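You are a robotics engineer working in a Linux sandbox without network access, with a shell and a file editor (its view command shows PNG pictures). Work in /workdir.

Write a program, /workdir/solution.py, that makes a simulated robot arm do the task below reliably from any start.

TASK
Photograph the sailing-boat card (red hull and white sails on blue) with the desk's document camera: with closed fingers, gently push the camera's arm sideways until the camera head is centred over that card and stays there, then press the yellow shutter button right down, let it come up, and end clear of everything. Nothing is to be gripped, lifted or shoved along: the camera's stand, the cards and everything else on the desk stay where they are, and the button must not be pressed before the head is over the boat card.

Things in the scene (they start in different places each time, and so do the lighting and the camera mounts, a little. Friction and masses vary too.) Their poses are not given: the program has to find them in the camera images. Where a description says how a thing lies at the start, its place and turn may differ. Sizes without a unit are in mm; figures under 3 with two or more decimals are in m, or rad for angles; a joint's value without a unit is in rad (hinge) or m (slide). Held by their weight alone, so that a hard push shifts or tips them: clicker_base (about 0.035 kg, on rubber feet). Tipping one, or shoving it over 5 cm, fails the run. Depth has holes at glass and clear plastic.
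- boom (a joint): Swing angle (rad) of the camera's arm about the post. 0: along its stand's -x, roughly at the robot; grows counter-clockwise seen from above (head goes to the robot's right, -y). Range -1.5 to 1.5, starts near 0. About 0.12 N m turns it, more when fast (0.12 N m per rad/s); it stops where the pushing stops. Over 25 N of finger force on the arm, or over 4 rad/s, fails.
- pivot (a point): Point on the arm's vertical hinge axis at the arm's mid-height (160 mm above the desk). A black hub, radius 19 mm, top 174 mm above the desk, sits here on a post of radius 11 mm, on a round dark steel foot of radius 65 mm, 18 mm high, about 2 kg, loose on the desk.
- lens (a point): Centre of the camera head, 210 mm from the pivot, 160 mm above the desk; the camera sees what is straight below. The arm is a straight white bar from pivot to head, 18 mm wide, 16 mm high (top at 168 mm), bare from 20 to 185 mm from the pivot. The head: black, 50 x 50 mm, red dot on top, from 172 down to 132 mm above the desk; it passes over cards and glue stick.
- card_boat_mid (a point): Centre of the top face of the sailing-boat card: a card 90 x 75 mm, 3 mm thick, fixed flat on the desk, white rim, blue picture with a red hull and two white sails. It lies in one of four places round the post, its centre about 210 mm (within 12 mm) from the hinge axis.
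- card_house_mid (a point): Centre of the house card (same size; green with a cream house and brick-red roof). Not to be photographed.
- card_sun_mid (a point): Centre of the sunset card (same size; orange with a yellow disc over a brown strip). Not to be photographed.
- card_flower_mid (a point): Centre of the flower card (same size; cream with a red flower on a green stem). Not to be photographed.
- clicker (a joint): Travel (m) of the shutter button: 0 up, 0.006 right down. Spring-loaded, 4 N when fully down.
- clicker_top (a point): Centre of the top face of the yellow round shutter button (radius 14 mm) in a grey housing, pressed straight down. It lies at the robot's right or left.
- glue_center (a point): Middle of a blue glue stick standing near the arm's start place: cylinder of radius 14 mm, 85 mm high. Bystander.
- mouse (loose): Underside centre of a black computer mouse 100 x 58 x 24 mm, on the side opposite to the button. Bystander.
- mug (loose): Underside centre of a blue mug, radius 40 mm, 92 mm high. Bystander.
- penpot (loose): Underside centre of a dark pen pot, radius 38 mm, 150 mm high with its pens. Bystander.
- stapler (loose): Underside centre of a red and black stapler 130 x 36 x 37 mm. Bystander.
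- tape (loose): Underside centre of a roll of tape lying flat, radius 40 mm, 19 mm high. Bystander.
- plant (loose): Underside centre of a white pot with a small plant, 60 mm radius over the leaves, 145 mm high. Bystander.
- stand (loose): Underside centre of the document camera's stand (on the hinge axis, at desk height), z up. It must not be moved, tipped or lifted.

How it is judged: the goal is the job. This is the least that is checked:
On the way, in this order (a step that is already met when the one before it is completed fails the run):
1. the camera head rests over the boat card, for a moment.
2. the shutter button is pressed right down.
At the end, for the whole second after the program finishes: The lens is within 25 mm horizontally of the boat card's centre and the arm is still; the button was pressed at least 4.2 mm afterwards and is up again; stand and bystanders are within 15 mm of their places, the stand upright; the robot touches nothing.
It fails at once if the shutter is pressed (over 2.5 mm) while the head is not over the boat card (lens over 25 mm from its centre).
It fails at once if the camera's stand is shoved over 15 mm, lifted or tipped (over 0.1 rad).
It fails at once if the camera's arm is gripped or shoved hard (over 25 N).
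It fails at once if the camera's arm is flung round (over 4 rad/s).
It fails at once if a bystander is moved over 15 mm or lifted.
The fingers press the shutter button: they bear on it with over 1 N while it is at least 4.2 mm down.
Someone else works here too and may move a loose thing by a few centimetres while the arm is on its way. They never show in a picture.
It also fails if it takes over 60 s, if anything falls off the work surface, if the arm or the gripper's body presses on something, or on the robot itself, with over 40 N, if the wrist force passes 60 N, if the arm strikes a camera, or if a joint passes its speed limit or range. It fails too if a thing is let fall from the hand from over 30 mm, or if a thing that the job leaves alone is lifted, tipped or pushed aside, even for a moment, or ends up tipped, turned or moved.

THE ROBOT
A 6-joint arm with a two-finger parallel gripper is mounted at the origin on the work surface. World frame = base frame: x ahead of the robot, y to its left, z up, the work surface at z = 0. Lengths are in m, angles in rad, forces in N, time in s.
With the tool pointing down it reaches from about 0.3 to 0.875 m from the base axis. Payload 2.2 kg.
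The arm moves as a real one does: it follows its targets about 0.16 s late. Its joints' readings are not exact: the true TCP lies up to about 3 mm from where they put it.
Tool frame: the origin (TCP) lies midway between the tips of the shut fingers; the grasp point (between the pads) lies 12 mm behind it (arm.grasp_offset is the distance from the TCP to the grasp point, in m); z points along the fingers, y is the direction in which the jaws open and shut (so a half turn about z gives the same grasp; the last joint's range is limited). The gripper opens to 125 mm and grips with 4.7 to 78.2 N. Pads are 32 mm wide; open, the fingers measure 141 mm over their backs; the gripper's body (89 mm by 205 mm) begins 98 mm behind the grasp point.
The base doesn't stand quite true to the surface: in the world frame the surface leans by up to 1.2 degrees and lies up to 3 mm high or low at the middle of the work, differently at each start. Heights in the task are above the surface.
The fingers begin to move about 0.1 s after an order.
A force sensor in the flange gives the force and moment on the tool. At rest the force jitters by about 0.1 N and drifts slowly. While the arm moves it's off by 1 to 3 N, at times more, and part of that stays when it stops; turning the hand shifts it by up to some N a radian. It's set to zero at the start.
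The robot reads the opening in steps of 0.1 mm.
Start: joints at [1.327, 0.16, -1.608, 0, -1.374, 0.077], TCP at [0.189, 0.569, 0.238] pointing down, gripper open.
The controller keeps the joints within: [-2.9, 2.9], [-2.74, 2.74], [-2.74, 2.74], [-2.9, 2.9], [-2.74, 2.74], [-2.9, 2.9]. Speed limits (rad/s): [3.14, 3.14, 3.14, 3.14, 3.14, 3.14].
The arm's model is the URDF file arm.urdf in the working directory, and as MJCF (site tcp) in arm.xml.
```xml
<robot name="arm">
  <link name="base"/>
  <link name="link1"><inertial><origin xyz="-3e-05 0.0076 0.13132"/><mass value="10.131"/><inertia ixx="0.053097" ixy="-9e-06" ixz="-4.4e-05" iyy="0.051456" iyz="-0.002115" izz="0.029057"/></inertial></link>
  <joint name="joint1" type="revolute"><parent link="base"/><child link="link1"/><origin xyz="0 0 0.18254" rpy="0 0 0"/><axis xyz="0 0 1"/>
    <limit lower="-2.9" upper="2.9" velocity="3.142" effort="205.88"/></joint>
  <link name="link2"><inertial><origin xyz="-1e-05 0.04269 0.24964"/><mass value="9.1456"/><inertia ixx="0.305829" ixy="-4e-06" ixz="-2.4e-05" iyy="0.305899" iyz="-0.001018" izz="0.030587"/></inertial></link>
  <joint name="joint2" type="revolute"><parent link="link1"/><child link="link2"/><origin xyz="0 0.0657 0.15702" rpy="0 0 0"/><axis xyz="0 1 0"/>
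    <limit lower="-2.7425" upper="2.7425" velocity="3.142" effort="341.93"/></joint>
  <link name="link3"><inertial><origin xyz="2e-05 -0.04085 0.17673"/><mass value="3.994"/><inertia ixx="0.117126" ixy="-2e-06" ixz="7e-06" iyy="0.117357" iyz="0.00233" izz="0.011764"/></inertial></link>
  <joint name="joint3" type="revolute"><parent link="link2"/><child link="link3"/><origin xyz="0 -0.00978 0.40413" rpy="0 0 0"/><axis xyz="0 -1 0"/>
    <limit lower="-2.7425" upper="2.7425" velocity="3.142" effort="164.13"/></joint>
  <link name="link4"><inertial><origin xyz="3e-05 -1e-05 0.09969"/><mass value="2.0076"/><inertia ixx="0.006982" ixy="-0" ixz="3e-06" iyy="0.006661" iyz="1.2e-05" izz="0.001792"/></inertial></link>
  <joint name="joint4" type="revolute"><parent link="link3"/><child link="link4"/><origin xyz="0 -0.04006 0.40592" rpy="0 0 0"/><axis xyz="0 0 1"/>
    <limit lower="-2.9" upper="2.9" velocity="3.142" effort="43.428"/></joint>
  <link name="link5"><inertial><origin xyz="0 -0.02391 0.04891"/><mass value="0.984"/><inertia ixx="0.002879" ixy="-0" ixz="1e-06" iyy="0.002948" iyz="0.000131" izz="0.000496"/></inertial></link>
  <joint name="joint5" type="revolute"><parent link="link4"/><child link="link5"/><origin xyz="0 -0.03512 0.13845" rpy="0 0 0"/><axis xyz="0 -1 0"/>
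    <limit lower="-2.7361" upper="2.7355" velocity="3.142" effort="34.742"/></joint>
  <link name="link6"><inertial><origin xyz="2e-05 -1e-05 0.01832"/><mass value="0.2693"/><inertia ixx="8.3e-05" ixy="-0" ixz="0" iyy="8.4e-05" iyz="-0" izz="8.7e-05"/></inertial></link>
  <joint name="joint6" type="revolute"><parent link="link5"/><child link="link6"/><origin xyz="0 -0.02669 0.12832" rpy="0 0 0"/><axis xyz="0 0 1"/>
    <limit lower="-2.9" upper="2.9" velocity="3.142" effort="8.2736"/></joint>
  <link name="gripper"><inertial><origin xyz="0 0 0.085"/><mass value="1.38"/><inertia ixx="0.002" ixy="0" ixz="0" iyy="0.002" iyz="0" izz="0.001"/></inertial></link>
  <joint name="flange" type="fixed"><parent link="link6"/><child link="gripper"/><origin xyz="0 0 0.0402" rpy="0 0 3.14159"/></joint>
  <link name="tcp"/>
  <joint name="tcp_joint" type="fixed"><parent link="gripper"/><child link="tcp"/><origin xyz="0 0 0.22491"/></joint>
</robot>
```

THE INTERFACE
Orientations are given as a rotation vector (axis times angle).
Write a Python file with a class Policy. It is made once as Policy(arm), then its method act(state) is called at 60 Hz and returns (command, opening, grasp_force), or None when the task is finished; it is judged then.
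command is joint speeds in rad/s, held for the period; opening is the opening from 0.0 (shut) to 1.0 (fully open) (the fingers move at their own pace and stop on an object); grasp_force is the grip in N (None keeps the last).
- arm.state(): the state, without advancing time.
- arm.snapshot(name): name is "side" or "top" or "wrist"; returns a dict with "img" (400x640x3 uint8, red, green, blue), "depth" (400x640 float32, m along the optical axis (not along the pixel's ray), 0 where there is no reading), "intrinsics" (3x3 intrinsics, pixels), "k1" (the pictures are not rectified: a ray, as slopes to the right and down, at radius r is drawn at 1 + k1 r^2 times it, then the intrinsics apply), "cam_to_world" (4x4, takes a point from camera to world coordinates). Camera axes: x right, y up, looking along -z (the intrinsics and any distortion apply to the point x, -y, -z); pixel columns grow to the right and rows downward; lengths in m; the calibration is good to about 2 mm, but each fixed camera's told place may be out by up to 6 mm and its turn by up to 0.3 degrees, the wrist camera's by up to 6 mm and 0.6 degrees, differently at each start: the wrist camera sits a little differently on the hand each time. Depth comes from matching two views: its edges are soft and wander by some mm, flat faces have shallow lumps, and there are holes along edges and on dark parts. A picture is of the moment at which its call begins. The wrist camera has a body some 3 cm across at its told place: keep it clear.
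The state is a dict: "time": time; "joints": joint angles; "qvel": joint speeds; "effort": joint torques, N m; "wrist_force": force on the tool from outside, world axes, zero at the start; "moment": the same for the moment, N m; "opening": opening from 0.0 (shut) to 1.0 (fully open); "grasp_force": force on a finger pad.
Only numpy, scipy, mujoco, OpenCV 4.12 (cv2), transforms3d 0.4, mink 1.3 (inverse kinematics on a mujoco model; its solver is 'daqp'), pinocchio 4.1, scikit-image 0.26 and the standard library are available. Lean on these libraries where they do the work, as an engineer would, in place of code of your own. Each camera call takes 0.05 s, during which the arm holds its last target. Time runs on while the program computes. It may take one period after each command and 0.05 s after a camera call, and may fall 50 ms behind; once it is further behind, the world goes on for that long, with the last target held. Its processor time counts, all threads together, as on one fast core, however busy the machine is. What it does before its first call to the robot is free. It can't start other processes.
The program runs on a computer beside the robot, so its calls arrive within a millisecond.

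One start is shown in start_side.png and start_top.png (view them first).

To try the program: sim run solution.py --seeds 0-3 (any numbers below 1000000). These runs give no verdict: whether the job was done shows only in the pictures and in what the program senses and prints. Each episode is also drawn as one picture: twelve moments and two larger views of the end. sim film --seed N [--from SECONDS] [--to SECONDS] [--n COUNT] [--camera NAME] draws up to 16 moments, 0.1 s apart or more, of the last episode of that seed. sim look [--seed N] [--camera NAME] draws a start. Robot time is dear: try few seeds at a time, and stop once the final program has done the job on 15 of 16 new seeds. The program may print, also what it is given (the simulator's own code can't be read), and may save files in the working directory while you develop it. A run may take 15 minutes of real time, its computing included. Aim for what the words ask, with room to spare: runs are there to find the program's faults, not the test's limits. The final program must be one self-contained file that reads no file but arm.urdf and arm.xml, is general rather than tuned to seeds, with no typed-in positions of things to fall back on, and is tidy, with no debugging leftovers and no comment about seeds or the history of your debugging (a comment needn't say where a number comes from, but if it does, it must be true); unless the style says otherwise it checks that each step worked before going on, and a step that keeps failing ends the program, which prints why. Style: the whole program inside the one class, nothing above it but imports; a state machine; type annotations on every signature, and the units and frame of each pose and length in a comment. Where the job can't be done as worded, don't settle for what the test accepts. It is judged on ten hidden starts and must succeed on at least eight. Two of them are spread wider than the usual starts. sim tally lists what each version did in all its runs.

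View /workdir/start_side.png

View /workdir/start_top.png

```bash
cd /workdir; ls -la; cat arm.xml; sim --help; nproc
```

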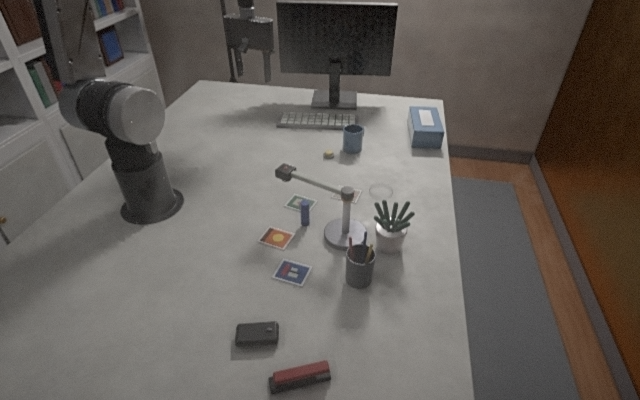

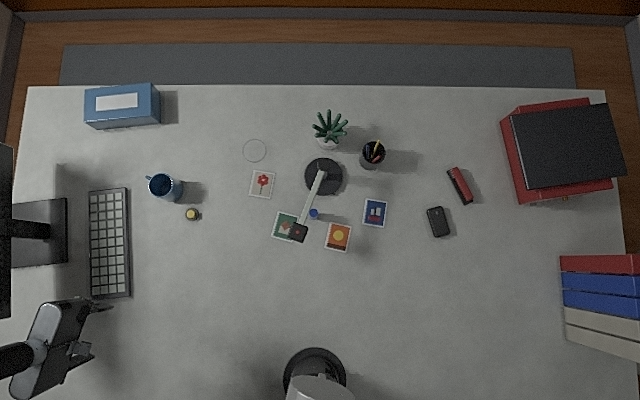

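```text
total 712
drwxr-xr-x  3 agent agent   4096 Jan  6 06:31 .
drwxr-xr-x 23 root  root    4096 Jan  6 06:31 ..
-rw-r--r--  1 agent agent   3061 Jan  1  1970 arm.urdf
-rw-r--r--  1 agent agent   2096 Jan  1  1970 arm.xml
drwxr-xr-x  2 agent agent   4096 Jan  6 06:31 pics
-rw-r--r--  1 agent agent 340969 Jan  1  1970 start_side.png
-rw-r--r--  1 agent agent 364154 Jan  1  1970 start_top.png
<mujoco model="arm">
  <compiler angle="radian" eulerseq="XYZ"/>
  <worldbody>
    <body name="link1" pos="0 0 0.18254" euler="0 0 0">
      <joint name="joint1" axis="0 0 1" range="-2.9 2.9" armature="5.01"/>
      <inertial pos="-3e-05 0.0076 0.13132" mass="10.131" fullinertia="0.053097 0.051456 0.029057 -9e-06 -4.4e-05 -0.002115"/>
      <body name="link2" pos="0 0.0657 0.15702" euler="0 0 0">
        <joint name="joint2" axis="0 1 0" range="-2.7425 2.7425" armature="8.65"/>
        <inertial pos="-1e-05 0.04269 0.24964" mass="9.1456" fullinertia="0.305829 0.305899 0.030587 -4e-06 -2.4e-05 -0.001018"/>
        <body name="link3" pos="0 -0.00978 0.40413" euler="0 0 0">
          <joint name="joint3" axis="0 -1 0" range="-2.7425 2.7425" armature="2.92"/>
          <inertial pos="2e-05 -0.04085 0.17673" mass="3.994" fullinertia="0.117126 0.117357 0.011764 -2e-06 7e-06 0.00233"/>
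          <body name="link4" pos="0 -0.04006 0.40592" euler="0 0 0">
            <joint name="joint4" axis="0 0 1" range="-2.9 2.9" armature="0.319"/>
            <inertial pos="3e-05 -1e-05 0.09969" mass="2.0076" fullinertia="0.006982 0.006661 0.001792 -0 3e-06 1.2e-05"/>
            <body name="link5" pos="0 -0.03512 0.13845" euler="0 0 0">
              <joint name="joint5" axis="0 -1 0" range="-2.7361 2.7355" armature="0.213"/>
              <inertial pos="0 -0.02391 0.04891" mass="0.984" fullinertia="0.002879 0.002948 0.000496 -0 1e-06 0.000131"/>
              <body name="link6" pos="0 -0.02669 0.12832" euler="0 0 0">
                <joint name="joint6" axis="0 0 1" range="-2.9 2.9" armature="0.0207"/>
                <inertial pos="2e-05 -1e-05 0.01832" mass="0.2693" fullinertia="8.3e-05 8.4e-05 8.7e-05 -0 0 -0"/>
                <body name="gripper" pos="0 0 0.0402" euler="0 0 3.14159">
                  <inertial pos="0 0 0.085" mass="1.38" diaginertia="0.002 0.002 0.001"/>
                  <site name="tcp" pos="0 0 0.22491"/>
                </body>
              </body>
            </body>
          </body>
        </body>
      </body>
    </body>
  </worldbody>
</mujoco>usage: sim [-h] {run,look,film,tally} ...

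positional arguments:
  {run,look,film,tally}

options:
  -h, --help            show this help message and exit
4
```

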